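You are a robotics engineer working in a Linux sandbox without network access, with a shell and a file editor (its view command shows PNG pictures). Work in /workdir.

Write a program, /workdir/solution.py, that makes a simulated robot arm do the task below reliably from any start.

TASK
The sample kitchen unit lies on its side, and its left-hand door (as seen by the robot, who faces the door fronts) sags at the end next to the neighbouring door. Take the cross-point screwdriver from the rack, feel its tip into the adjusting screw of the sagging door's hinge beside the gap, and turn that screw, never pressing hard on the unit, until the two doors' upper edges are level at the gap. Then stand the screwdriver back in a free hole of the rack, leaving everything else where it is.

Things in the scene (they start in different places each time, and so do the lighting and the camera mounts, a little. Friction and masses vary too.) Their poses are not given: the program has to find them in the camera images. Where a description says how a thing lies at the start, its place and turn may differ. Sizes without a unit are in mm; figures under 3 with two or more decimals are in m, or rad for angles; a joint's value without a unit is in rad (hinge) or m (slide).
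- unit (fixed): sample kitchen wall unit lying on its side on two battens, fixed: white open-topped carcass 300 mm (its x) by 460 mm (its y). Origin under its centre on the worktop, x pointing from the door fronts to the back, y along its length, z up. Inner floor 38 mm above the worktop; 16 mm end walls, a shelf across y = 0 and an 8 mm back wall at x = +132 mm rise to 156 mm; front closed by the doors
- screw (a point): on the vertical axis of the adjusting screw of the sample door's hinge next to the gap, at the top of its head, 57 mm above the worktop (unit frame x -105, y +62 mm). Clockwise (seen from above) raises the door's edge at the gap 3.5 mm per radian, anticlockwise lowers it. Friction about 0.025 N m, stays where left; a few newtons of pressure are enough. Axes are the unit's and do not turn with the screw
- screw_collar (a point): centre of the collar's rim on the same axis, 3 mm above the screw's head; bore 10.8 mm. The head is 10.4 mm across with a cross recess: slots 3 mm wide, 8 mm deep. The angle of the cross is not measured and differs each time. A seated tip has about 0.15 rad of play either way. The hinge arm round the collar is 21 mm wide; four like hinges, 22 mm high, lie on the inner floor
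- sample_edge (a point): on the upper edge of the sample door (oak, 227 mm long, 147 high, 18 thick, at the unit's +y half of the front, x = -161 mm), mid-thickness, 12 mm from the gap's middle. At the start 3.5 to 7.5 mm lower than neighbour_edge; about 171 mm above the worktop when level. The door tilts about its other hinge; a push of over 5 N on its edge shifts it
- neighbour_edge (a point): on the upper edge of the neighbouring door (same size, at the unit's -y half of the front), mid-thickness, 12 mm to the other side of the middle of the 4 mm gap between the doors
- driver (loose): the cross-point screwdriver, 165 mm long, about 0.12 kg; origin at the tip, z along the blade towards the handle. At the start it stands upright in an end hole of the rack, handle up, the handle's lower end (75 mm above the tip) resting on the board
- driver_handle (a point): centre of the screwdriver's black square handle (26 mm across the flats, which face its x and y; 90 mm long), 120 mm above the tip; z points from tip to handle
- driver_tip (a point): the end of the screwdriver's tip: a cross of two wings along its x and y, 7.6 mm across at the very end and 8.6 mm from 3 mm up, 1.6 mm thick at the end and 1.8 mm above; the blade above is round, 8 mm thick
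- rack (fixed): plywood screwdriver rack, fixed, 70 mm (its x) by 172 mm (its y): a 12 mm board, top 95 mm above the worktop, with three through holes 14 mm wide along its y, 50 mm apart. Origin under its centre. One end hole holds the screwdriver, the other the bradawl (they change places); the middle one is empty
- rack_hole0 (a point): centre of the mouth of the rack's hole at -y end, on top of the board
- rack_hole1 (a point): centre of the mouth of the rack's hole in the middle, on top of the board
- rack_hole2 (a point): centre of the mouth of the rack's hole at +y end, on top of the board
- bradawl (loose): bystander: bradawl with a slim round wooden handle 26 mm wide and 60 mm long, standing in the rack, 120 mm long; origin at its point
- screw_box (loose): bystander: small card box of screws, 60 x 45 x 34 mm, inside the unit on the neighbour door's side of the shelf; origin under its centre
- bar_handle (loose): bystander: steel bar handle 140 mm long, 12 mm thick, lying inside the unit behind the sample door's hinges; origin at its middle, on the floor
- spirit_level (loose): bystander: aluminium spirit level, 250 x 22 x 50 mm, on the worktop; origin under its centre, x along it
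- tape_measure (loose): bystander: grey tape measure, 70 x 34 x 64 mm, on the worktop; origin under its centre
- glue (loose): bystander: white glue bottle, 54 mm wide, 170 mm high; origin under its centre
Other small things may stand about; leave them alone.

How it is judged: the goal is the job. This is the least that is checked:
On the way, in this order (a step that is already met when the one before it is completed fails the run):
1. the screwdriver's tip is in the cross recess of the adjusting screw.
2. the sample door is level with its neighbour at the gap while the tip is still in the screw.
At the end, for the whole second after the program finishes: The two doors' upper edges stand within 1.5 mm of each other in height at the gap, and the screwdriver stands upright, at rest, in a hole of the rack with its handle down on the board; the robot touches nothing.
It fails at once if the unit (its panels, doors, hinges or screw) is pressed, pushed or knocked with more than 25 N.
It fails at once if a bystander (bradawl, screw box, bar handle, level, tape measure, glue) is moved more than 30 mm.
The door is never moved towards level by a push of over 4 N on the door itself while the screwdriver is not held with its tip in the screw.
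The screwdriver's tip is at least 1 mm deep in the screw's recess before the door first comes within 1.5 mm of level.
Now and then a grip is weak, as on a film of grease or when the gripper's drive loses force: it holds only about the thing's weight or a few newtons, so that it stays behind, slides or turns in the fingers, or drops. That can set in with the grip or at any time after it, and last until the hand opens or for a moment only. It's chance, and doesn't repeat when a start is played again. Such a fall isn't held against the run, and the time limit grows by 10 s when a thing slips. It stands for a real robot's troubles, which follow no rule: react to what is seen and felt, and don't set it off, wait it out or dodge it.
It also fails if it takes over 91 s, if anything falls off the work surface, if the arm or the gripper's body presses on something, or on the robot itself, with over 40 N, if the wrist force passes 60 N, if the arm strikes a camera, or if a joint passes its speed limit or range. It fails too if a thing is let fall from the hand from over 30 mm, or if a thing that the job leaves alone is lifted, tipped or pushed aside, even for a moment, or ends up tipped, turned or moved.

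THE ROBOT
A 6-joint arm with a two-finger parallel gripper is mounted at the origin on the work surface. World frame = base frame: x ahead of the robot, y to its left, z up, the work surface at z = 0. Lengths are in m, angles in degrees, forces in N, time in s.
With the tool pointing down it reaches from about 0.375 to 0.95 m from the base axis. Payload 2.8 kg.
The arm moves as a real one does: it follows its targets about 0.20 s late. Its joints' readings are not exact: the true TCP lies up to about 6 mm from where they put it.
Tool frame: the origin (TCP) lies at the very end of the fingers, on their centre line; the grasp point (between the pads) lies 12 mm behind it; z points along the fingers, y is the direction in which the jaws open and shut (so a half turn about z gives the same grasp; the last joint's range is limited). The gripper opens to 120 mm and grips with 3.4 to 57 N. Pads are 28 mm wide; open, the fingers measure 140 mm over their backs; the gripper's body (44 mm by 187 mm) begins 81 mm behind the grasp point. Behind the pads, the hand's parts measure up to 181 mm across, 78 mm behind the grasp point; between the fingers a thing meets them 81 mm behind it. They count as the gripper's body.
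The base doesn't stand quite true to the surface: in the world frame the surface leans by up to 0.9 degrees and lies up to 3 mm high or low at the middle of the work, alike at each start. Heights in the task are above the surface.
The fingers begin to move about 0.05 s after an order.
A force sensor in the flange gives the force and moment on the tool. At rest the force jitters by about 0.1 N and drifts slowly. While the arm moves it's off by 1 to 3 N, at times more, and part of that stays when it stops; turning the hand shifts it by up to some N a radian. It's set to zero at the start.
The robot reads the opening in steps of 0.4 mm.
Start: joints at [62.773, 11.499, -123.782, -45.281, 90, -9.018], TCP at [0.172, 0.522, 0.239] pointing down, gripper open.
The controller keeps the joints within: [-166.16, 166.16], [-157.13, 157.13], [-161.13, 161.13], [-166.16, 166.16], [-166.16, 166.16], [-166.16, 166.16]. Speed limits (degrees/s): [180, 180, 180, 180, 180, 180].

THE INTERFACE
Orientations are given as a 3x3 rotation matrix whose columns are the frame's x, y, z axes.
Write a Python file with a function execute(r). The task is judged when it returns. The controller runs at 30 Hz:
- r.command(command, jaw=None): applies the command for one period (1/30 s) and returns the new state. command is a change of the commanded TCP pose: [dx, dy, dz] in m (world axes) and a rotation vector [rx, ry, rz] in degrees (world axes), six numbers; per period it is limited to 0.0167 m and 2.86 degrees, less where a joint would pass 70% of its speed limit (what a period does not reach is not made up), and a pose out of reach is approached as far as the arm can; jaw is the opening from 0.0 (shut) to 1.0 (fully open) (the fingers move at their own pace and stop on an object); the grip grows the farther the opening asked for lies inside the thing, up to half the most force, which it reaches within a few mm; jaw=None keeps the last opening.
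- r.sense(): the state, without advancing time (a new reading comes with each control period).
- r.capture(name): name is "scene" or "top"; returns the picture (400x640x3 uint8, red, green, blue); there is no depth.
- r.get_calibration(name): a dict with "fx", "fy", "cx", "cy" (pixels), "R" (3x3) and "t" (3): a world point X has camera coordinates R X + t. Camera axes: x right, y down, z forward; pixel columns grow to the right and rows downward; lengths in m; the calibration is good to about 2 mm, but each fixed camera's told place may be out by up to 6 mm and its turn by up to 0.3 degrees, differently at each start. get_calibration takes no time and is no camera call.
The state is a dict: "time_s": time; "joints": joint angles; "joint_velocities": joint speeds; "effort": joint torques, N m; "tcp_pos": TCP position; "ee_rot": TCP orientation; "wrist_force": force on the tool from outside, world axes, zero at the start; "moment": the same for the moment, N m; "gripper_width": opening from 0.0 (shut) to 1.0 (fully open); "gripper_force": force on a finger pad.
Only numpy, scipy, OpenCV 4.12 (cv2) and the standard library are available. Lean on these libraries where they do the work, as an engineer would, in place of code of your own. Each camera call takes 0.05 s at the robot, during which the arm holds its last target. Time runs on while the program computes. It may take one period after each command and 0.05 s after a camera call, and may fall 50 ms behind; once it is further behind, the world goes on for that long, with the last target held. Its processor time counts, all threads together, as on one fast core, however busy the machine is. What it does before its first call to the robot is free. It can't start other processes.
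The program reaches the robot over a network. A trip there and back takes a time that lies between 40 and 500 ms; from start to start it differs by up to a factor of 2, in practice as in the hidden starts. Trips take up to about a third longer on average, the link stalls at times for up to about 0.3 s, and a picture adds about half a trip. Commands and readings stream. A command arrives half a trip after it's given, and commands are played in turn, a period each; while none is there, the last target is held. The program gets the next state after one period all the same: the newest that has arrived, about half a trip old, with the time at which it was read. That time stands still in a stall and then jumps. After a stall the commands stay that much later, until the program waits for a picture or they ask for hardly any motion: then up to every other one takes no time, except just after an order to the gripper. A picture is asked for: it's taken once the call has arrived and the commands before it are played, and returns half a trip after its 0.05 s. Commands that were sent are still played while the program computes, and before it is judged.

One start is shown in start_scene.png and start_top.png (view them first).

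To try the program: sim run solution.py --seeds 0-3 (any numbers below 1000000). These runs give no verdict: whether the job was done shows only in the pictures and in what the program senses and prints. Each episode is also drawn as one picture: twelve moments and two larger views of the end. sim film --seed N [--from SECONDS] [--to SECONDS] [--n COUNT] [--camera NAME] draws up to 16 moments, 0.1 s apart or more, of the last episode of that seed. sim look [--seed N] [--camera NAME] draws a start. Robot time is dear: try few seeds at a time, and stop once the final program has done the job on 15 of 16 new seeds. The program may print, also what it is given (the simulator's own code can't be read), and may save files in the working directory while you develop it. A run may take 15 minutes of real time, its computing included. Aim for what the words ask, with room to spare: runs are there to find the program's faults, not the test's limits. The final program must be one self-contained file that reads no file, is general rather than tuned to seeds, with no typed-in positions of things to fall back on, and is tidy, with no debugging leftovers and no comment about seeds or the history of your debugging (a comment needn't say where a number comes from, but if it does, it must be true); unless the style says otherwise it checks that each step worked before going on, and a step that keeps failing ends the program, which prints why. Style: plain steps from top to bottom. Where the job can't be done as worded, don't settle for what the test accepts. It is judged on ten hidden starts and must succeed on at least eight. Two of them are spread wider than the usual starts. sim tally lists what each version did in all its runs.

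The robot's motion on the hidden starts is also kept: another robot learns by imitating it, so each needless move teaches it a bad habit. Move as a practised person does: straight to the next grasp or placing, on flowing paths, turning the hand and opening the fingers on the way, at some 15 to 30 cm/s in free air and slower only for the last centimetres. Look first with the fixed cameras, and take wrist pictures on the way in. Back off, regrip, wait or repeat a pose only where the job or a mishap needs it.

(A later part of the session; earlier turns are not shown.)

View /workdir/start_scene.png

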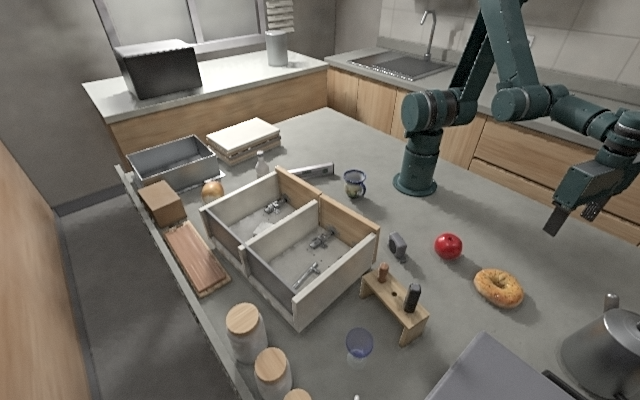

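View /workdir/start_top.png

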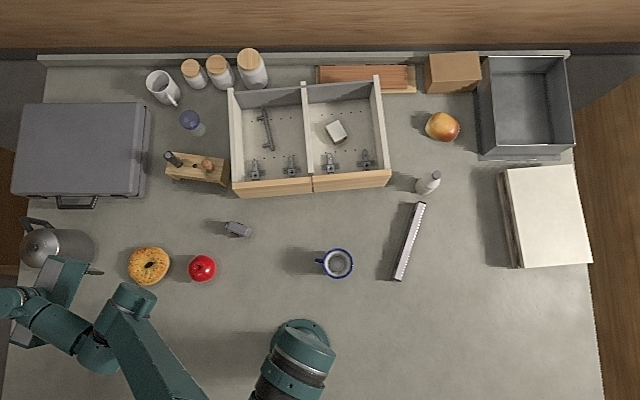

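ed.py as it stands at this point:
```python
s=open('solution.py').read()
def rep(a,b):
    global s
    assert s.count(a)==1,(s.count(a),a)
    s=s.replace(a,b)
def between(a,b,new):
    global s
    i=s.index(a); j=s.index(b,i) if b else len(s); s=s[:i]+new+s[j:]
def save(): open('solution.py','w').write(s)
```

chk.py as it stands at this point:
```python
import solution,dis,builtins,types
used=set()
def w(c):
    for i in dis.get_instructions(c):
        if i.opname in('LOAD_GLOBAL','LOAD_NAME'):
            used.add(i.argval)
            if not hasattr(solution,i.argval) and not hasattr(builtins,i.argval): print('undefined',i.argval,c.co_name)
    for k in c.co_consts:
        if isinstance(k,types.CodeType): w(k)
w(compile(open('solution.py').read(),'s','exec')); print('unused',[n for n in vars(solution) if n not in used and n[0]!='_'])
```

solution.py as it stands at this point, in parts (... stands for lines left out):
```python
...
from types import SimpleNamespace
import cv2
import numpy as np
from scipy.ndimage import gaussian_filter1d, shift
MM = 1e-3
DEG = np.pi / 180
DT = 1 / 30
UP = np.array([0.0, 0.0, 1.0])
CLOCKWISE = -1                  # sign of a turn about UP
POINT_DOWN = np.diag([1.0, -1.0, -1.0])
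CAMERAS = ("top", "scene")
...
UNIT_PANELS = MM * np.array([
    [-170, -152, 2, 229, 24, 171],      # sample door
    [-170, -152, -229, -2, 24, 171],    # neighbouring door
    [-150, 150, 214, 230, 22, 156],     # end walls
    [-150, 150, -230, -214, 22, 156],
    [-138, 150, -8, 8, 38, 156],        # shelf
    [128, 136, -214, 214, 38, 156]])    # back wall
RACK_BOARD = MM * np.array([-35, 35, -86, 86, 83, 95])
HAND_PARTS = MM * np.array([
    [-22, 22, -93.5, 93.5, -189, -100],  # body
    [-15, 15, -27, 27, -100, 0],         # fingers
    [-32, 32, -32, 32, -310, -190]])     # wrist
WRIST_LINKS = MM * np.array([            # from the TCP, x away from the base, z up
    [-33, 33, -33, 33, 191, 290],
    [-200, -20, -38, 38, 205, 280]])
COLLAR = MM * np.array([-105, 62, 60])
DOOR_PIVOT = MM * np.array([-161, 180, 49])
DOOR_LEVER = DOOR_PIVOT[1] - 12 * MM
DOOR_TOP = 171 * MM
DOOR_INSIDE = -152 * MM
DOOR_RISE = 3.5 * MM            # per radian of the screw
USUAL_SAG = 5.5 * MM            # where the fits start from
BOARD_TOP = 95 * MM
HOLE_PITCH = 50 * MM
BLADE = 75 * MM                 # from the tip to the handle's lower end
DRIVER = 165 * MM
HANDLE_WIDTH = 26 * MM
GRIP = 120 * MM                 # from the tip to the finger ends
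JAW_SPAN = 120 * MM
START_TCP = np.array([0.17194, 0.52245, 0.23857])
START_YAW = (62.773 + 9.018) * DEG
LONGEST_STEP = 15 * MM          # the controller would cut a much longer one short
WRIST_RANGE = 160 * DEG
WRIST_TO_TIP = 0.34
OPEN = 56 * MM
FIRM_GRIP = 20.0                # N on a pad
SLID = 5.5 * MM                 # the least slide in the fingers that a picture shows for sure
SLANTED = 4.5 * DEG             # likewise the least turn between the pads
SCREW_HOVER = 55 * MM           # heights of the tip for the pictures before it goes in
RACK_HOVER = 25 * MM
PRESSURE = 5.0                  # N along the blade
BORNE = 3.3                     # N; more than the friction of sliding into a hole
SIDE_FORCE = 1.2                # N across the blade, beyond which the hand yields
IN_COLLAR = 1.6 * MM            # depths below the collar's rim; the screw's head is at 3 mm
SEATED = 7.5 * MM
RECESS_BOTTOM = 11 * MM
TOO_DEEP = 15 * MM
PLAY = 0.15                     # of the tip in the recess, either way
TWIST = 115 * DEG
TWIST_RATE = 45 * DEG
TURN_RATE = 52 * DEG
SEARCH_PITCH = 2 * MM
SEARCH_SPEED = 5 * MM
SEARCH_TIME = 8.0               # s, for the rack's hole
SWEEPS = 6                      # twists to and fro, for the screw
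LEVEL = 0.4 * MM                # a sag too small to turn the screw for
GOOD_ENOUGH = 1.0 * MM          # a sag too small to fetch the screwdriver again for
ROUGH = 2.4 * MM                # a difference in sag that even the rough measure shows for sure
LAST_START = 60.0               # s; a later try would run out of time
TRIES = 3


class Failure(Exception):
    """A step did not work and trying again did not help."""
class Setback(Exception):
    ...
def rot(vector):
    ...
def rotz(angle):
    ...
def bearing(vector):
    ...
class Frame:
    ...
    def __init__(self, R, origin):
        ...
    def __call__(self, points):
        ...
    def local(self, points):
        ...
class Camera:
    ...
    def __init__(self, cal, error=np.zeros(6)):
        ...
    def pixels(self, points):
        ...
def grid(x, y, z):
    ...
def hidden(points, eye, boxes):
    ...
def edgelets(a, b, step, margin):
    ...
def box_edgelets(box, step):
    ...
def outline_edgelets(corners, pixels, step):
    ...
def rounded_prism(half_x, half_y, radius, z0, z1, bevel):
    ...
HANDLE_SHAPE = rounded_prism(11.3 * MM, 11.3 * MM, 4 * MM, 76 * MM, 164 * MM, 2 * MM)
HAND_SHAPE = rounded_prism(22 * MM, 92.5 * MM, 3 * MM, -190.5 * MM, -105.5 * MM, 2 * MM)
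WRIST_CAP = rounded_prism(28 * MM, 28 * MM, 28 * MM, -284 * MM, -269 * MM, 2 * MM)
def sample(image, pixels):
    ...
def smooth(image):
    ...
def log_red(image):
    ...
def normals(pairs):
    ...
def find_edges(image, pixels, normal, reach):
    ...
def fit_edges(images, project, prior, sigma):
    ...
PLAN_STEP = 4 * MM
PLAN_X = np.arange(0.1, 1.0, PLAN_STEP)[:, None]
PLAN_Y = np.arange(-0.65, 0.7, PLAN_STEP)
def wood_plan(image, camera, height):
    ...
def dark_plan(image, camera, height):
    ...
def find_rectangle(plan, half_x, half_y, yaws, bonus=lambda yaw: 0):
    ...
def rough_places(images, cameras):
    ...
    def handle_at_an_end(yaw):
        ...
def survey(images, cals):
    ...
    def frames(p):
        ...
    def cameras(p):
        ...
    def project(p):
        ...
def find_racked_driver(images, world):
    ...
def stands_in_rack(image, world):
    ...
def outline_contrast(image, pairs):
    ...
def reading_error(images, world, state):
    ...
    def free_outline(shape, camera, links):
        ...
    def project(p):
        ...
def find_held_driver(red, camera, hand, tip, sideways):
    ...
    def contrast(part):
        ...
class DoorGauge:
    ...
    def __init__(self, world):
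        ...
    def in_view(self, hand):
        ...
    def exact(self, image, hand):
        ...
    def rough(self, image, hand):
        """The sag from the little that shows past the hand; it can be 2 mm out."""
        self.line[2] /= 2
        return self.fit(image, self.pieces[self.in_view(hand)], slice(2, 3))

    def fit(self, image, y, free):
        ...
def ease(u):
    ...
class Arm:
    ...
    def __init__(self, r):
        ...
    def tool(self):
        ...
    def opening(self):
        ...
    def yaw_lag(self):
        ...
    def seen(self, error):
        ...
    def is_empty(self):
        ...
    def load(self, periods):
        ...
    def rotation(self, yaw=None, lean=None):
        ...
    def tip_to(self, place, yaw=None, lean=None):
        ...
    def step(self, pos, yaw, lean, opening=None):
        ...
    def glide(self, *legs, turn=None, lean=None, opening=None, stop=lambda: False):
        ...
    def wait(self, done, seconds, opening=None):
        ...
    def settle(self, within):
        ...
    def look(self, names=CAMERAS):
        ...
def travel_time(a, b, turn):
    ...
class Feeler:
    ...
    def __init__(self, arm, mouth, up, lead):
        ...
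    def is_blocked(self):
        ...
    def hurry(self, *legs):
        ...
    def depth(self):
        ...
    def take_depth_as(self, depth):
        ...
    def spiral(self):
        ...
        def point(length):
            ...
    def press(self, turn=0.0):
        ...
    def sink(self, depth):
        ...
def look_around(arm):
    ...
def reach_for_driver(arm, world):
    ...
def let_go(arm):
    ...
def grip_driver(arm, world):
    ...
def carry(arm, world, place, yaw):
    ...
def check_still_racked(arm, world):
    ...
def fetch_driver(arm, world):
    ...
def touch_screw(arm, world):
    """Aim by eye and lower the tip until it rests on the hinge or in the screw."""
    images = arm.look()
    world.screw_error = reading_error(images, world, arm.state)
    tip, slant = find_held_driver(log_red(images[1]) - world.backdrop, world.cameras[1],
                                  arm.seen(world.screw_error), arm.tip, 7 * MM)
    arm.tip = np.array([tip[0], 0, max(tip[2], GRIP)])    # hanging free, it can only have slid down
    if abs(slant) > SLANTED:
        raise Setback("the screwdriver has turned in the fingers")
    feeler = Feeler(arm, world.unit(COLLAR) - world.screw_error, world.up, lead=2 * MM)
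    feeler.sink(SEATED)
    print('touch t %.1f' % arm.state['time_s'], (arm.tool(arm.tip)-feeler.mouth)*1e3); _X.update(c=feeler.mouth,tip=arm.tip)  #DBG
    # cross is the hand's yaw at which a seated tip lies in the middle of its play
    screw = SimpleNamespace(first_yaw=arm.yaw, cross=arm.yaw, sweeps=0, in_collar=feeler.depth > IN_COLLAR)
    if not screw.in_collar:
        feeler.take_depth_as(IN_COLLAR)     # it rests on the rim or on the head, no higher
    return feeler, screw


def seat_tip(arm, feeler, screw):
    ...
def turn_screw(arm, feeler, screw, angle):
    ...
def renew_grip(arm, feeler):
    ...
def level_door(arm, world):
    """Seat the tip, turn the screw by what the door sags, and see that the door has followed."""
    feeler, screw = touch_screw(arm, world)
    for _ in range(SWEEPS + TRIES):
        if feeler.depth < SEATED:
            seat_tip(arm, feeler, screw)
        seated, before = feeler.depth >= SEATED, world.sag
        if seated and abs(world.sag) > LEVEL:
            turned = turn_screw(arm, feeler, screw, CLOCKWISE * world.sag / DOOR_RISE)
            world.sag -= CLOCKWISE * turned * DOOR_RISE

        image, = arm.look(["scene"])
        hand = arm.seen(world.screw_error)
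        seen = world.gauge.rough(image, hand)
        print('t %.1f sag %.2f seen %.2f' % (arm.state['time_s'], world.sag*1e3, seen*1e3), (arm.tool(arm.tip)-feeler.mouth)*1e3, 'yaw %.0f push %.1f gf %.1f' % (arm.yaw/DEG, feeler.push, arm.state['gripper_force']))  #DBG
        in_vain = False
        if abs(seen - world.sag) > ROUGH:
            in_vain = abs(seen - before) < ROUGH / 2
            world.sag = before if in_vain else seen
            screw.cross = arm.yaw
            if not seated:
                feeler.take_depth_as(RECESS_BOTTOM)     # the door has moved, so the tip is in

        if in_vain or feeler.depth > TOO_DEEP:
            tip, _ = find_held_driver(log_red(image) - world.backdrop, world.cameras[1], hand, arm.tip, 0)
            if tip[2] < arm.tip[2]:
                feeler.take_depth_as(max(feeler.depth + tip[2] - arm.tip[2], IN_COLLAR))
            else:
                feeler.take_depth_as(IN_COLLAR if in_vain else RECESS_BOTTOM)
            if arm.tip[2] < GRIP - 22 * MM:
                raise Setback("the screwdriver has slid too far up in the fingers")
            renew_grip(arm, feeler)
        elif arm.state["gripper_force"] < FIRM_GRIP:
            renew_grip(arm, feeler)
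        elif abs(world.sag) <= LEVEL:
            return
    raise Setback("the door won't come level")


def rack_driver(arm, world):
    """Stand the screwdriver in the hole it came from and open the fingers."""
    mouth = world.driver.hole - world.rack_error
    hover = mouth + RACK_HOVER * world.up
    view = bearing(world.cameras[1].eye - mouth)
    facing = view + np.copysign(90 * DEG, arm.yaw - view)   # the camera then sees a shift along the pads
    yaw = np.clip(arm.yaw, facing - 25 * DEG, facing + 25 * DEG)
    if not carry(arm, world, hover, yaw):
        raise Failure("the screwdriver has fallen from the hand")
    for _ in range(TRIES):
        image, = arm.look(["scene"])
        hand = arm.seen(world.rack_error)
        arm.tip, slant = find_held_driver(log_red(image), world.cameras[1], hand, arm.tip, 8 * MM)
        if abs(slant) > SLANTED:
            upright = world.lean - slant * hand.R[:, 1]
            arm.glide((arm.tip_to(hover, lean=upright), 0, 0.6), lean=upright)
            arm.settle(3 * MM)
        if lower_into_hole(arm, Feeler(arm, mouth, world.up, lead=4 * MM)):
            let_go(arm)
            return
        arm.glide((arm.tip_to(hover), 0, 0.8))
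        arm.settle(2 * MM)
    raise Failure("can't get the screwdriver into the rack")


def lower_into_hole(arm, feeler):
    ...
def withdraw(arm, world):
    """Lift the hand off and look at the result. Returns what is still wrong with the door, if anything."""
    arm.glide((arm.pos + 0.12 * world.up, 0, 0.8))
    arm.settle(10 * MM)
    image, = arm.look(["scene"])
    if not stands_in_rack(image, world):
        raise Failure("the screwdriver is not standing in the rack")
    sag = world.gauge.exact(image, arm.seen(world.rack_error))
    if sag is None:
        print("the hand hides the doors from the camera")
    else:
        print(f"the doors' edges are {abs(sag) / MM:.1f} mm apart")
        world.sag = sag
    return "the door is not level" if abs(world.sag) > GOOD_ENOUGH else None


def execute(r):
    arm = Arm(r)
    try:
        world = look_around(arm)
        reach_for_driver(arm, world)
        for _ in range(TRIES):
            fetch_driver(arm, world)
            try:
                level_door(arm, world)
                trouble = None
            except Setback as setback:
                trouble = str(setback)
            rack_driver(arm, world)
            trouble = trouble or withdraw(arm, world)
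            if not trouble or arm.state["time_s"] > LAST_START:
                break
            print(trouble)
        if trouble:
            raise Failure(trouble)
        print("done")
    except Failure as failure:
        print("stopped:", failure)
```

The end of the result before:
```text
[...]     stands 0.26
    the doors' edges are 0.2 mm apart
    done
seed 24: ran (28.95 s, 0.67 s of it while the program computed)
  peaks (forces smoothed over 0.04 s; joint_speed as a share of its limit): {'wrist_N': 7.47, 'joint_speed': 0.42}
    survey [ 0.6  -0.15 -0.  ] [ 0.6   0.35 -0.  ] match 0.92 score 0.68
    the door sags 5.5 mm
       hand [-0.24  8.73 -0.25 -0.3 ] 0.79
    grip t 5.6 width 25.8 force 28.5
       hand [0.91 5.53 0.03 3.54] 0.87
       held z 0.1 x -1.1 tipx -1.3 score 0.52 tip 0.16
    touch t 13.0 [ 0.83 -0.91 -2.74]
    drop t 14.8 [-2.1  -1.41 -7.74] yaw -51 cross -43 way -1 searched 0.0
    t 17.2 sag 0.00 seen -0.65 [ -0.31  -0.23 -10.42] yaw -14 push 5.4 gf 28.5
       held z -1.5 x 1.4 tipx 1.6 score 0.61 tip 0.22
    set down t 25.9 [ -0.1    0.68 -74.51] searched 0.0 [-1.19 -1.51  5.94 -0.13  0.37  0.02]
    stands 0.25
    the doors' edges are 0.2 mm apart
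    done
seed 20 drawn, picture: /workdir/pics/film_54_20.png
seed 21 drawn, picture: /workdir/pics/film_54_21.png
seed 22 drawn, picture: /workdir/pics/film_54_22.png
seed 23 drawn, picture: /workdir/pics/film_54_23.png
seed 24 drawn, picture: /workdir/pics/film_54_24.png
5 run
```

```bash
cd /workdir; for s in 15 20 21 22 23 24; do cp data/v_$s.pkl keep/e_$s.pkl; done; cat > t25.py <<'E'
import solution as S; from solution import *; import pickle,sys
S.print=lambda *a:None; T=[]
for f,ks in(('e_22',(0,1)),('e_15',(0,)),('e_24',(0,))):
  d=pickle.load(open(f'keep/{f}.pkl','rb')); q=d['pics'][0]; im=lambda q:[q['top'],q['scene']]; w=survey(im(q),d['cals']); g=DoorGauge(w); e=reading_error(im(d['pics'][2]),w,d['pics'][2]['s']); Q=[q for q in d['pics'] if q['tag']=='level_door']
  for q in [q]*(f=='e_22')+[Q[k] for k in ks]:
    yy,zz=np.meshgrid(np.arange(-.04,.24,.0002),np.arange(.2,.14,-.0002)); t=sample(q['scene'],w.cameras[1].pixels(w.unit(grid(-.152,yy,zz))))[:300,:,::-1].copy(); t[150,::8]=(0,0,255)
    for y in g.pieces.mean(1)[g.in_view(Frame(q['s']['ee_rot'],q['s']['tcp_pos']+e))]: cv2.circle(t,(int((y+.04)/.0002),280),4,(0,255,0),-1)
    T.append(t)
cv2.imwrite('pics/h.png',np.vstack(T))
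E
python3 t25.py
```

View /workdir/pics/h.png

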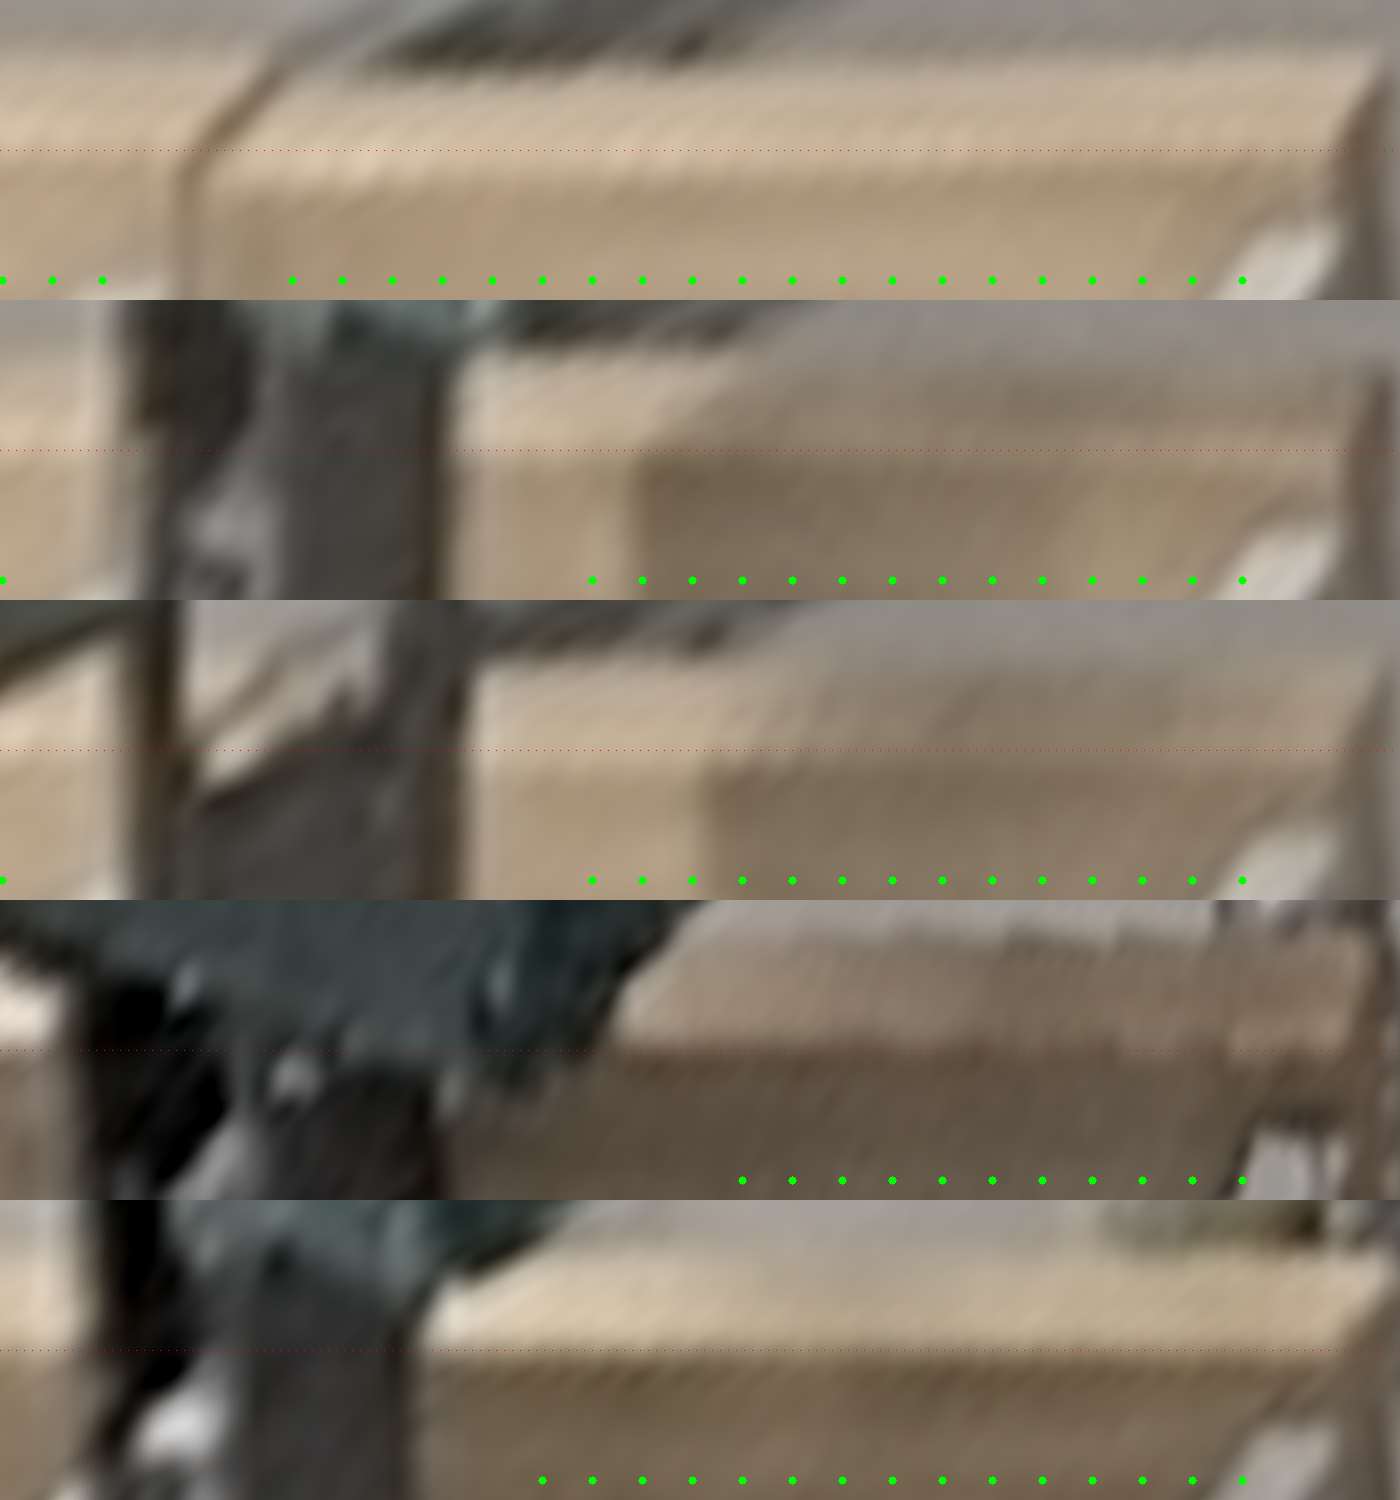

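```bash
cd /workdir; python3 - <<'E'
from ed import *
between("        if abs(seen - world.sag) > ROUGH:","\n        if in_vain or",'''        if seated and seen > world.sag + LEFT_BEHIND:
            in_vain = seen > before - LEFT_BEHIND / 2
            world.sag = before if in_vain else seen
        elif not seated and abs(seen - before) > 0.65 * TWIST * DOOR_RISE:
            world.sag, screw.cross = seen, arm.yaw
            feeler.take_depth_as(RECESS_BOTTOM)     # the door followed the sweep, so the tip is in
''')
rep("ROUGH = 2.4 * MM                # a difference in sag that even the rough measure shows for sure","LEFT_BEHIND = 2.4 * MM          # a sag that even the rough measure shows for sure")
rep("GOOD_ENOUGH = 1.0","GOOD_ENOUGH = 1.1")
rep("past the hand; it can be 2 mm out.","past the hand, whose shadow can make it read too small.")
between("    if sag is None:\n        print(\"the hand hides","def execute",'''    if sag is None:
        print("the hand hides the doors from the camera; the counted turn stands")
        return None
    print(f"the doors' edges are {abs(sag) / MM:.1f} mm apart")
    world.sag = sag - np.clip(sag, -LEVEL, LEVEL)   # the counted turn said level: it weighs a little too
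    return "the door is not level" if abs(sag) > GOOD_ENOUGH else None


''')
rep("arm.tip, 7 * MM)","arm.tip, 8 * MM)")
save()
E
cp solution.py solution_dbg.py; grep -v '#DBG' solution_dbg.py > solution.py; python3 chk.py; sed -n '1,95p;470,$p' solution.py; sim run solution.py --seeds 100-105
```

```text
unused ['execute']
"""Level a sagging cabinet door by turning its hinge screw with a screwdriver.

Lengths are in m and angles in rad. The "seen" frame is the world as the two
cameras place it; it differs by some mm from the world of the arm's readings,
and pictures of the hand tie the two together.
"""
from types import SimpleNamespace

import cv2
import numpy as np
from scipy.ndimage import gaussian_filter1d, shift

MM = 1e-3
DEG = np.pi / 180
DT = 1 / 30
UP = np.array([0.0, 0.0, 1.0])
CLOCKWISE = -1                  # sign of a turn about UP
POINT_DOWN = np.diag([1.0, -1.0, -1.0])
CAMERAS = ("top", "scene")

# Boxes are (x0, x1, y0, y1, z0, z1) in the frame of the thing they belong to.
UNIT_PANELS = MM * np.array([
    [-170, -152, 2, 229, 24, 171],      # sample door
    [-170, -152, -229, -2, 24, 171],    # neighbouring door
    [-150, 150, 214, 230, 22, 156],     # end walls
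    [-150, 150, -230, -214, 22, 156],
    [-138, 150, -8, 8, 38, 156],        # shelf
    [128, 136, -214, 214, 38, 156]])    # back wall
RACK_BOARD = MM * np.array([-35, 35, -86, 86, 83, 95])
HAND_PARTS = MM * np.array([
    [-22, 22, -93.5, 93.5, -189, -100],  # body
    [-15, 15, -27, 27, -100, 0],         # fingers
    [-32, 32, -32, 32, -310, -190]])     # wrist
WRIST_LINKS = MM * np.array([            # from the TCP, x away from the base, z up
    [-33, 33, -33, 33, 191, 290],
    [-200, -20, -38, 38, 205, 280]])
COLLAR = MM * np.array([-105, 62, 60])
DOOR_PIVOT = MM * np.array([-161, 180, 49])
DOOR_LEVER = DOOR_PIVOT[1] - 12 * MM
DOOR_TOP = 171 * MM
DOOR_INSIDE = -152 * MM
DOOR_RISE = 3.5 * MM            # per radian of the screw
USUAL_SAG = 5.5 * MM            # where the fits start from
BOARD_TOP = 95 * MM
HOLE_PITCH = 50 * MM
BLADE = 75 * MM                 # from the tip to the handle's lower end
DRIVER = 165 * MM
HANDLE_WIDTH = 26 * MM
GRIP = 120 * MM                 # from the tip to the finger ends
JAW_SPAN = 120 * MM
START_TCP = np.array([0.17194, 0.52245, 0.23857])
START_YAW = (62.773 + 9.018) * DEG
LONGEST_STEP = 15 * MM          # the controller would cut a much longer one short
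WRIST_RANGE = 160 * DEG
WRIST_TO_TIP = 0.34

OPEN = 56 * MM
FIRM_GRIP = 20.0                # N on a pad
SLID = 5.5 * MM                 # the least slide in the fingers that a picture shows for sure
SLANTED = 4.5 * DEG             # likewise the least turn between the pads
SCREW_HOVER = 55 * MM           # heights of the tip for the pictures before it goes in
RACK_HOVER = 25 * MM
PRESSURE = 5.0                  # N along the blade
BORNE = 3.3                     # N; more than the friction of sliding into a hole
SIDE_FORCE = 1.2                # N across the blade, beyond which the hand yields
IN_COLLAR = 1.6 * MM            # depths below the collar's rim; the screw's head is at 3 mm
SEATED = 7.5 * MM
RECESS_BOTTOM = 11 * MM
TOO_DEEP = 15 * MM
PLAY = 0.15                     # of the tip in the recess, either way
TWIST = 115 * DEG
TWIST_RATE = 45 * DEG
TURN_RATE = 52 * DEG
SEARCH_PITCH = 2 * MM
SEARCH_SPEED = 5 * MM
SEARCH_TIME = 8.0               # s, for the rack's hole
SWEEPS = 6                      # twists to and fro, for the screw
LEVEL = 0.4 * MM                # a sag too small to turn the screw for
GOOD_ENOUGH = 1.1 * MM          # a sag too small to fetch the screwdriver again for
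LEFT_BEHIND = 2.4 * MM          # a sag that even the rough measure shows for sure
LAST_START = 60.0               # s; a later try would run out of time
TRIES = 3


class Failure(Exception):
    """A step did not work and trying again did not help."""


class Setback(Exception):
    """The work at the screw must begin again, with a fresh grip."""


# ---------------------------------------------------------------- geometry

def rot(vector):

    def fit(self, image, y, free):
        step = 0.25 * MM
        rise = np.arange(-56, 57) * step
        terms = grid(1.0, y, (y > 0) * (y - DOOR_PIVOT[1]) / DOOR_LEVER)
        A = terms.mean(1)[:, free]
        grey = cv2.cvtColor(image.astype(np.float32), cv2.COLOR_RGB2GRAY)
        for _ in range(4):
            z = DOOR_TOP + (terms @ self.line).reshape(-1, 1) + rise
            strip = sample(grey, self.camera.pixels(self.unit(grid(DOOR_INSIDE, y.reshape(-1, 1), z))))
            slope = gaussian_filter1d(strip.reshape(*y.shape, -1).mean(1), 2 * MM / step, order=1)
            slope *= np.abs(rise) < 7 * MM
            peak = slope.max(1) + 1e-6
            crest = np.maximum(slope - 0.6 * peak[:, None], 0)
            seen = crest @ rise / (crest.sum(1) + 1e-9)
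            w = clarity = np.minimum(peak / np.median(peak), 1)
            for _ in range(8):
                change = np.linalg.lstsq(A * w[:, None], seen * w, rcond=None)[0]
                w = clarity / np.hypot(1, (seen - A @ change) / (0.6 * MM))
            self.line[free] += change
        return self.line[2]


# ------------------------------------------------------------------ the arm

def ease(u):
    u = np.clip(u, 0, 1)
    return u * u * (3 - 2 * u)


class Arm:
    """Keeps track of the commanded pose: a place, a yaw, and a small lean of the yaw axis."""

    def __init__(self, r):
        self.r = r
        self.state = r.sense()
        self.pos, self.yaw, self.lean = START_TCP, START_YAW, np.zeros(3)
        self.tip = None     # of the held screwdriver, in the tool frame
        self.loads = []

    @property
    def tool(self):
        return Frame(self.state["ee_rot"], self.state["tcp_pos"])

    @property
    def opening(self):
        return self.state["gripper_width"] * JAW_SPAN

    @property
    def yaw_lag(self):
        """The commanded yaw less the yaw last read."""
        return -bearing(rotz(-self.yaw) @ self.tool.R[:, 0])

    def seen(self, error):
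        """The tool frame as the cameras see it."""
        return Frame(self.tool.R, self.tool.origin + error)

    def is_empty(self):
        return self.opening < HANDLE_WIDTH - 4 * MM

    def load(self, periods):
        """Mean wrist force and moment over the last periods."""
        return np.mean(self.loads[-periods:], 0)

    def rotation(self, yaw=None, lean=None):
        yaw = self.yaw if yaw is None else yaw
        lean = self.lean if lean is None else lean
        return rot(lean) @ rotz(yaw) @ POINT_DOWN

    def tip_to(self, place, yaw=None, lean=None):
        """Where the TCP must be for the tip to be at the given place."""
        return place - self.rotation(yaw, lean) @ self.tip

    def step(self, pos, yaw, lean, opening=None):
        pos = self.pos + (pos - self.pos) / max(np.linalg.norm(pos - self.pos) / LONGEST_STEP, 1)
        turn = cv2.Rodrigues(self.rotation(yaw, lean) @ self.rotation().T)[0].ravel()
        jaw = None if opening is None else opening / JAW_SPAN
        self.state = self.r.command(np.r_[pos - self.pos, turn / DEG], jaw)
        self.pos, self.yaw, self.lean = pos, yaw, lean
        self.loads.append(np.r_[self.state["wrist_force"], self.state["moment"]])

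    def glide(self, *legs, turn=None, lean=None, opening=None, stop=lambda: False):
        """Flow through overlapping legs; each leg, like the turn, is (goal, start time, duration).

        Returns whether the end was reached before stop() came true.
        """
        pos0, yaw0, lean0 = self.pos, self.yaw, self.lean
        yaw, turn_start, turn_time = turn or (yaw0, 0, DT)
        lean = lean0 if lean is None else lean
        moves = np.diff([pos0] + [leg[0] for leg in legs], axis=0)
        starts, times = np.array([leg[1:] for leg in legs]).T
        end = max(*(starts + times), turn_start + turn_time)
        for t in np.arange(DT, end + DT, DT):
            self.step(pos0 + ease((t - starts) / times) @ moves,
                      yaw0 + (yaw - yaw0) * ease((t - turn_start) / turn_time),
                      lean0 + (lean - lean0) * ease(t / end), opening)
            opening = None
            if stop():
                return False
        return True

    def wait(self, done, seconds, opening=None):
        self.glide((self.pos, 0, seconds), opening=opening, stop=done)

    def settle(self, within):
        self.wait(lambda: np.linalg.norm(self.tool.origin - self.pos) < within, 1.2)

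    def look(self, names=CAMERAS):
        images = [self.r.capture(name) for name in names]
        self.step(self.pos, self.yaw, self.lean)
        return images


def travel_time(a, b, turn):
    return max(0.35 + np.linalg.norm(b - a) / 0.25, 0.2 + abs(turn) / (55 * DEG))


class Feeler:
    """Brings the tip down on a hole's mouth, leans on it lightly and yields sideways."""

    def __init__(self, arm, mouth, up, lead):
        self.arm, self.mouth, self.up, self.lead = arm, mouth, up, lead
        self.aside = np.zeros(3)
        self.searched = self.push = 0.0
        self.zero = np.median(arm.loads[-15:], 0)
        above = arm.tip_to(mouth - self.depth * up)
        aiming = np.linalg.norm(above - arm.pos) / 0.05
        self.hurry((above, 0, 0.25 + aiming), (arm.tip_to(mouth + 4 * MM * up), aiming, 0.7))
        if not self.is_blocked():
            self.zero = np.median(arm.loads[-15:], 0)

    def is_blocked(self):
        return self.arm.load(2)[2] - self.zero[2] > PRESSURE

    def hurry(self, *legs):
        """Glide down through what should be free air, and stop early if it is not."""
        arm = self.arm
        if arm.glide(*legs, stop=self.is_blocked):
            arm.wait(lambda: self.is_blocked() or arm.tool.origin[2] - arm.pos[2] < self.lead + 0.5 * MM, 1.2)

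    @property
    def depth(self):
        return (self.mouth - self.arm.tool(self.arm.tip)) @ self.up

    def take_depth_as(self, depth):
        """Correct the tool's length, after a slide in the fingers, by what touch has shown."""
        self.arm.tip = self.arm.tip + (depth - self.depth) * UP

    def spiral(self):
        """Slide one period further along a widening spiral."""
        def point(length):
            angle = np.sqrt(4 * np.pi * length / SEARCH_PITCH)
            return rotz(angle)[:, 0] * angle * SEARCH_PITCH / (2 * np.pi)

        self.aside += point(self.searched + SEARCH_SPEED * DT) - point(self.searched)
        self.searched += SEARCH_SPEED * DT

    def press(self, turn=0.0):
        """One period. The target leads the measured tip, so a late reading can't run it on."""
        arm = self.arm
        if arm.is_empty():
            raise Failure("the screwdriver has fallen from the hand")
        load = arm.load(2) - self.zero
        self.push = load[2]
        side = np.array([-load[4], load[3], 0]) / WRIST_TO_TIP
        side -= side / max(np.linalg.norm(side) / SIDE_FORCE, 1)
        self.aside += side * 0.3 * MM * DT
        lead = self.lead * np.clip(1 - self.push / PRESSURE, 0, 1)
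        lead -= 0.25 * MM * max(self.push - 1.4 * PRESSURE, 0)
        place = self.mouth + self.aside + side * 0.2 * MM - (self.depth + lead) * self.up
        arm.step(arm.tip_to(place, arm.yaw + turn), arm.yaw + turn, arm.lean)

    def sink(self, depth):
        """Go down until something bears the tool or the depth is reached."""
        borne = 0
        for _ in range(int(15 / DT)):
            self.press()
            borne = borne + 1 if self.push > BORNE else 0
            if borne >= 4 or self.depth > depth:
                return


# ---------------------------------------------------------------- the steps

def look_around(arm):
    cals = [arm.r.get_calibration(name) for name in CAMERAS]
    for _ in range(TRIES):
        images = arm.look()
        world = survey(images, cals)
        world.driver = find_racked_driver(images, world)
        world.gauge = DoorGauge(world)
        world.sag = world.gauge.exact(images[1], arm.tool)
        if world.match > 0.6 and world.driver.score > 0.3 and world.sag is not None:
            print(f"the door sags {world.sag / MM:.1f} mm")
            return world
    raise Failure("can't make out the unit, the rack and the screwdriver")


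def reach_for_driver(arm, world):
    """Come in above the handle and see there how far the arm's readings are off."""
    least = min(60 * DEG, bearing(world.driver.tip) + 50 * DEG)
    yaw = least + (world.driver.yaw - least) % (90 * DEG)
    above = world.driver.tip + (DRIVER + 20 * MM) * world.up
    time = travel_time(arm.pos, above, yaw - arm.yaw)
    arm.glide((above + 35 * MM * world.up, 0, time), (above, time - 0.6, 0.7),
              turn=(yaw, 0, time), lean=world.lean, opening=OPEN)
    arm.settle(3 * MM)
    world.rack_error = reading_error(arm.look(), world, arm.state)


def let_go(arm):
    arm.wait(lambda: arm.opening > OPEN - 15 * MM, 1.5, opening=OPEN)


def grip_driver(arm, world):
    """Close on the handle; a wide grip has caught its corners, a weak one is taken again."""
    place = world.driver.tip - world.rack_error + GRIP * world.up
    above = place + world.up * ((arm.pos - place) @ world.up)
    arm.glide((above, 0, 0.3), (place, 0, 0.65), lean=world.lean)
    arm.settle(2 * MM)
    for _ in range(TRIES + 1):
        arm.wait(lambda: arm.state["gripper_force"] > FIRM_GRIP, 1.2, opening=0.0)
        arm.wait(arm.is_empty, 0.1)
        askew = arm.opening > HANDLE_WIDTH + 5 * MM
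        if not (askew or arm.is_empty()) and arm.state["gripper_force"] > FIRM_GRIP:
            arm.tip = GRIP * UP
            return
        let_go(arm)
        if askew:
            arm.glide((place, 0, 0.8), turn=(arm.yaw - 25 * DEG, 0, 0.6))
    raise Failure("can't get a firm, square grip on the screwdriver")


def carry(arm, world, place, yaw):
    """Draw the screwdriver out, swing it over the unit's walls and bring its tip to a place.

    Returns whether it is still in the hand.
    """
    goal = arm.tip_to(place, yaw)
    height = world.unit.origin[2] + DOOR_TOP + 30 * MM + arm.tip[2]
    high_start, high_goal = (p + (height - p[2]) * world.up for p in (arm.pos, goal))
    time = travel_time(high_start, high_goal, yaw - arm.yaw)
    if arm.glide((high_start, 0, 1.2), (high_goal, 0.75, time), (goal, time + 0.45, 0.85),
                 turn=(yaw, 0.75, time), stop=arm.is_empty):
        arm.settle(3 * MM)
    return not arm.is_empty()


def check_still_racked(arm, world):
    """After the handle slid from the fingers: go back above it if it stands in its hole."""
    above = world.driver.tip - world.rack_error + (DRIVER + 70 * MM) * world.up
    arm.glide((above, 0, travel_time(arm.pos, above, 0)), opening=OPEN)
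    arm.settle(3 * MM)
    image, = arm.look(["scene"])
    if not stands_in_rack(image, world):
        raise Failure("the screwdriver has fallen from the hand")


def fetch_driver(arm, world):
    """Grip the screwdriver and bring it above the screw, the wrist wound back for the turn."""
    collar = world.unit(COLLAR)
    yaw = min(bearing(world.cameras[1].eye - collar) + 90 * DEG, bearing(collar) + 140 * DEG)
    for _ in range(TRIES):
        grip_driver(arm, world)
        if carry(arm, world, collar - world.rack_error + SCREW_HOVER * world.up, yaw):
            return
        check_still_racked(arm, world)
    raise Failure("the screwdriver keeps sliding from the fingers")


def touch_screw(arm, world):
    """Aim by eye and lower the tip until it rests on the hinge or in the screw."""
    images = arm.look()
    world.screw_error = reading_error(images, world, arm.state)
    tip, slant = find_held_driver(log_red(images[1]) - world.backdrop, world.cameras[1],
                                  arm.seen(world.screw_error), arm.tip, 8 * MM)
    arm.tip = np.array([tip[0], 0, max(tip[2], GRIP)])    # hanging free, it can only have slid down
    if abs(slant) > SLANTED:
        raise Setback("the screwdriver has turned in the fingers")
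    feeler = Feeler(arm, world.unit(COLLAR) - world.screw_error, world.up, lead=2 * MM)
    feeler.sink(SEATED)
    # cross is the hand's yaw at which a seated tip lies in the middle of its play
    screw = SimpleNamespace(first_yaw=arm.yaw, cross=arm.yaw, sweeps=0, in_collar=feeler.depth > IN_COLLAR)
    if not screw.in_collar:
        feeler.take_depth_as(IN_COLLAR)     # it rests on the rim or on the head, no higher
    return feeler, screw


def seat_tip(arm, feeler, screw):
    """Twist, and slide about if need be, until the tip drops into the cross or one sweep is over."""
    way = CLOCKWISE if arm.yaw > screw.first_yaw - TWIST / 2 else -CLOCKWISE
    resting = feeler.depth
    for _ in range(int(TWIST / TWIST_RATE / DT)):
        if not screw.in_collar:
            feeler.spiral()
        feeler.press(way * TWIST_RATE * DT)
        if feeler.push < 1.0 or feeler.depth > resting + 0.9 * MM:
            screw.cross = arm.yaw - arm.yaw_lag + way * (PLAY - TWIST_RATE * DT)
            feeler.sink(SEATED)
            if feeler.depth >= SEATED:
                return
            screw.in_collar |= feeler.depth > resting + 2 * MM
            resting = feeler.depth
    screw.in_collar = False
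    screw.sweeps += 1
    if screw.sweeps >= SWEEPS:
        raise Setback("can't feel the screw's recess")


def turn_screw(arm, feeler, screw, angle):
    """Take up the play and turn. Returns the screw's turn, cut short if the tool slides in the fingers."""
    swing = screw.cross + angle + np.copysign(PLAY, angle) - arm.yaw
    if abs(arm.state["joints"][5] * DEG - swing) > WRIST_RANGE:
        raise Setback("the wrist has no turn left")
    periods = int((0.25 + abs(swing) / TURN_RATE) / DT)
    for share in np.diff(ease(np.arange(periods + 7) / periods)):   # the last periods let the wrist catch up
        feeler.press(swing * share)
        if feeler.depth > TOO_DEEP:
            break
    turned = np.clip(screw.cross, arm.yaw - PLAY, arm.yaw + PLAY) - screw.cross
    screw.cross += turned
    return turned


def renew_grip(arm, feeler):
    """With the tip borne, ease the fingers just off the handle and close them again."""
    print("the grip is weak: taking a new one")
    arm.glide((arm.pos, 0, 0.12), opening=arm.opening + 8 * MM)
    arm.glide((arm.pos, 0, 0.5), opening=0.0)
    feeler.sink(SEATED)


def level_door(arm, world):
    """Seat the tip, turn the screw by what the door sags, and see that the door has followed."""
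    feeler, screw = touch_screw(arm, world)
    for _ in range(SWEEPS + TRIES):
        if feeler.depth < SEATED:
            seat_tip(arm, feeler, screw)
        seated, before = feeler.depth >= SEATED, world.sag
        if seated and abs(world.sag) > LEVEL:
            turned = turn_screw(arm, feeler, screw, CLOCKWISE * world.sag / DOOR_RISE)
            world.sag -= CLOCKWISE * turned * DOOR_RISE

        image, = arm.look(["scene"])
        hand = arm.seen(world.screw_error)
        seen = world.gauge.rough(image, hand)
        in_vain = False
        if seated and seen > world.sag + LEFT_BEHIND:
            in_vain = seen > before - LEFT_BEHIND / 2
            world.sag = before if in_vain else seen
        elif not seated and abs(seen - before) > 0.65 * TWIST * DOOR_RISE:
            world.sag, screw.cross = seen, arm.yaw
            feeler.take_depth_as(RECESS_BOTTOM)     # the door followed the sweep, so the tip is in

        if in_vain or feeler.depth > TOO_DEEP:
            tip, _ = find_held_driver(log_red(image) - world.backdrop, world.cameras[1], hand, arm.tip, 0)
            if tip[2] < arm.tip[2]:
                feeler.take_depth_as(max(feeler.depth + tip[2] - arm.tip[2], IN_COLLAR))
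            else:
                feeler.take_depth_as(IN_COLLAR if in_vain else RECESS_BOTTOM)
            if arm.tip[2] < GRIP - 22 * MM:
                raise Setback("the screwdriver has slid too far up in the fingers")
            renew_grip(arm, feeler)
        elif arm.state["gripper_force"] < FIRM_GRIP:
            renew_grip(arm, feeler)
        elif abs(world.sag) <= LEVEL:
            return
    raise Setback("the door won't come level")


def rack_driver(arm, world):
    """Stand the screwdriver in the hole it came from and open the fingers."""
    mouth = world.driver.hole - world.rack_error
    hover = mouth + RACK_HOVER * world.up
    view = bearing(world.cameras[1].eye - mouth)
    facing = view + np.copysign(90 * DEG, arm.yaw - view)   # the camera then sees a shift along the pads
    yaw = np.clip(arm.yaw, facing - 25 * DEG, facing + 25 * DEG)
    if not carry(arm, world, hover, yaw):
        raise Failure("the screwdriver has fallen from the hand")
    for _ in range(TRIES):
        image, = arm.look(["scene"])
        hand = arm.seen(world.rack_error)
        arm.tip, slant = find_held_driver(log_red(image), world.cameras[1], hand, arm.tip, 8 * MM)
        if abs(slant) > SLANTED:
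            upright = world.lean - slant * hand.R[:, 1]
            arm.glide((arm.tip_to(hover, lean=upright), 0, 0.6), lean=upright)
            arm.settle(3 * MM)
        if lower_into_hole(arm, Feeler(arm, mouth, world.up, lead=4 * MM)):
            let_go(arm)
            return
        arm.glide((arm.tip_to(hover), 0, 0.8))
        arm.settle(2 * MM)
    raise Failure("can't get the screwdriver into the rack")


def lower_into_hole(arm, feeler):
    """Feel the tip into the rack's hole and lower it. Returns whether the handle is on the board."""
    deadline = arm.state["time_s"] + SEARCH_TIME
    while feeler.depth < 3 * MM:
        if arm.state["time_s"] > deadline:
            return False
        if feeler.push > BORNE:
            feeler.spiral()
        feeler.press()
    feeler.lead = 1.8 * MM
    feeler.hurry((arm.tip_to(feeler.mouth + feeler.aside - (BLADE - 4 * MM) * feeler.up), 0, 0.8))
    feeler.sink(BLADE + 12 * MM)
    return feeler.depth > BLADE - 12 * MM


def withdraw(arm, world):
    """Lift the hand off and look at the result. Returns what is still wrong with the door, if anything."""
    arm.glide((arm.pos + 0.12 * world.up, 0, 0.8))
    arm.settle(10 * MM)
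    image, = arm.look(["scene"])
    if not stands_in_rack(image, world):
        raise Failure("the screwdriver is not standing in the rack")
    sag = world.gauge.exact(image, arm.seen(world.rack_error))
    if sag is None:
        print("the hand hides the doors from the camera; the counted turn stands")
        return None
    print(f"the doors' edges are {abs(sag) / MM:.1f} mm apart")
    world.sag = sag - np.clip(sag, -LEVEL, LEVEL)   # the counted turn said level: it weighs a little too
    return "the door is not level" if abs(sag) > GOOD_ENOUGH else None


def execute(r):
    arm = Arm(r)
    try:
        world = look_around(arm)
        reach_for_driver(arm, world)
        for _ in range(TRIES):
            fetch_driver(arm, world)
            try:
                level_door(arm, world)
                trouble = None
            except Setback as setback:
                trouble = str(setback)
            rack_driver(arm, world)
            trouble = trouble or withdraw(arm, world)
            if not trouble or arm.state["time_s"] > LAST_START:
                break
            print(trouble)
        if trouble:
            raise Failure(trouble)
        print("done")
    except Failure as failure:
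        print("stopped:", failure)
seed 100: ran (48.51 s, 0.71 s of it while the program computed)
  peaks (forces smoothed over 0.04 s; joint_speed as a share of its limit): {'wrist_N': 10.83, 'joint_speed': 0.53}
  printed:
    the door sags 3.5 mm
    the doors' edges are 1.3 mm apart
    the door is not level
    the doors' edges are 0.2 mm apart
    done
seed 101: ran (26.68 s, 0.84 s of it while the program computed)
  peaks (forces smoothed over 0.04 s; joint_speed as a share of its limit): {'wrist_N': 13.2, 'joint_speed': 0.4}
  printed:
    the door sags 6.5 mm
    the doors' edges are 0.4 mm apart
    done
seed 102: ran (25.77 s, 0.68 s of it while the program computed)
  peaks (forces smoothed over 0.04 s; joint_speed as a share of its limit): {'wrist_N': 17.67, 'joint_speed': 0.42}
  printed:
    the door sags 5.0 mm
    the doors' edges are 0.2 mm apart
    done
seed 103: ran (29.0 s, 0.85 s of it while the program computed)
  peaks (forces smoothed over 0.04 s; joint_speed as a share of its limit): {'wrist_N': 12.05, 'joint_speed': 0.44}
  printed:
    the door sags 4.4 mm
    the doors' edges are 0.2 mm apart
    done
seed 104: ran (26.37 s, 0.8 s of it while the program computed)
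  peaks (forces smoothed over 0.04 s; joint_speed as a share of its limit): {'wrist_N': 12.5, 'joint_speed': 0.41}
  printed:
    the door sags 5.8 mm
    the doors' edges are 0.5 mm apart
    done
seed 105: ran (29.14 s, 0.82 s of it while the program computed)
  peaks (forces smoothed over 0.04 s; joint_speed as a share of its limit): {'wrist_N': 15.09, 'joint_speed': 0.5}
  printed:
    the door sags 5.7 mm
    the doors' edges are 0.1 mm apart
    done
seed 100 drawn, picture: /workdir/pics/film_60_100.png
seed 101 drawn, picture: /workdir/pics/film_60_101.png
seed 102 drawn, picture: /workdir/pics/film_60_102.png
seed 103 drawn, picture: /workdir/pics/film_60_103.png
seed 104 drawn, picture: /workdir/pics/film_60_104.png
seed 105 drawn, picture: /workdir/pics/film_60_105.png
6 run
```

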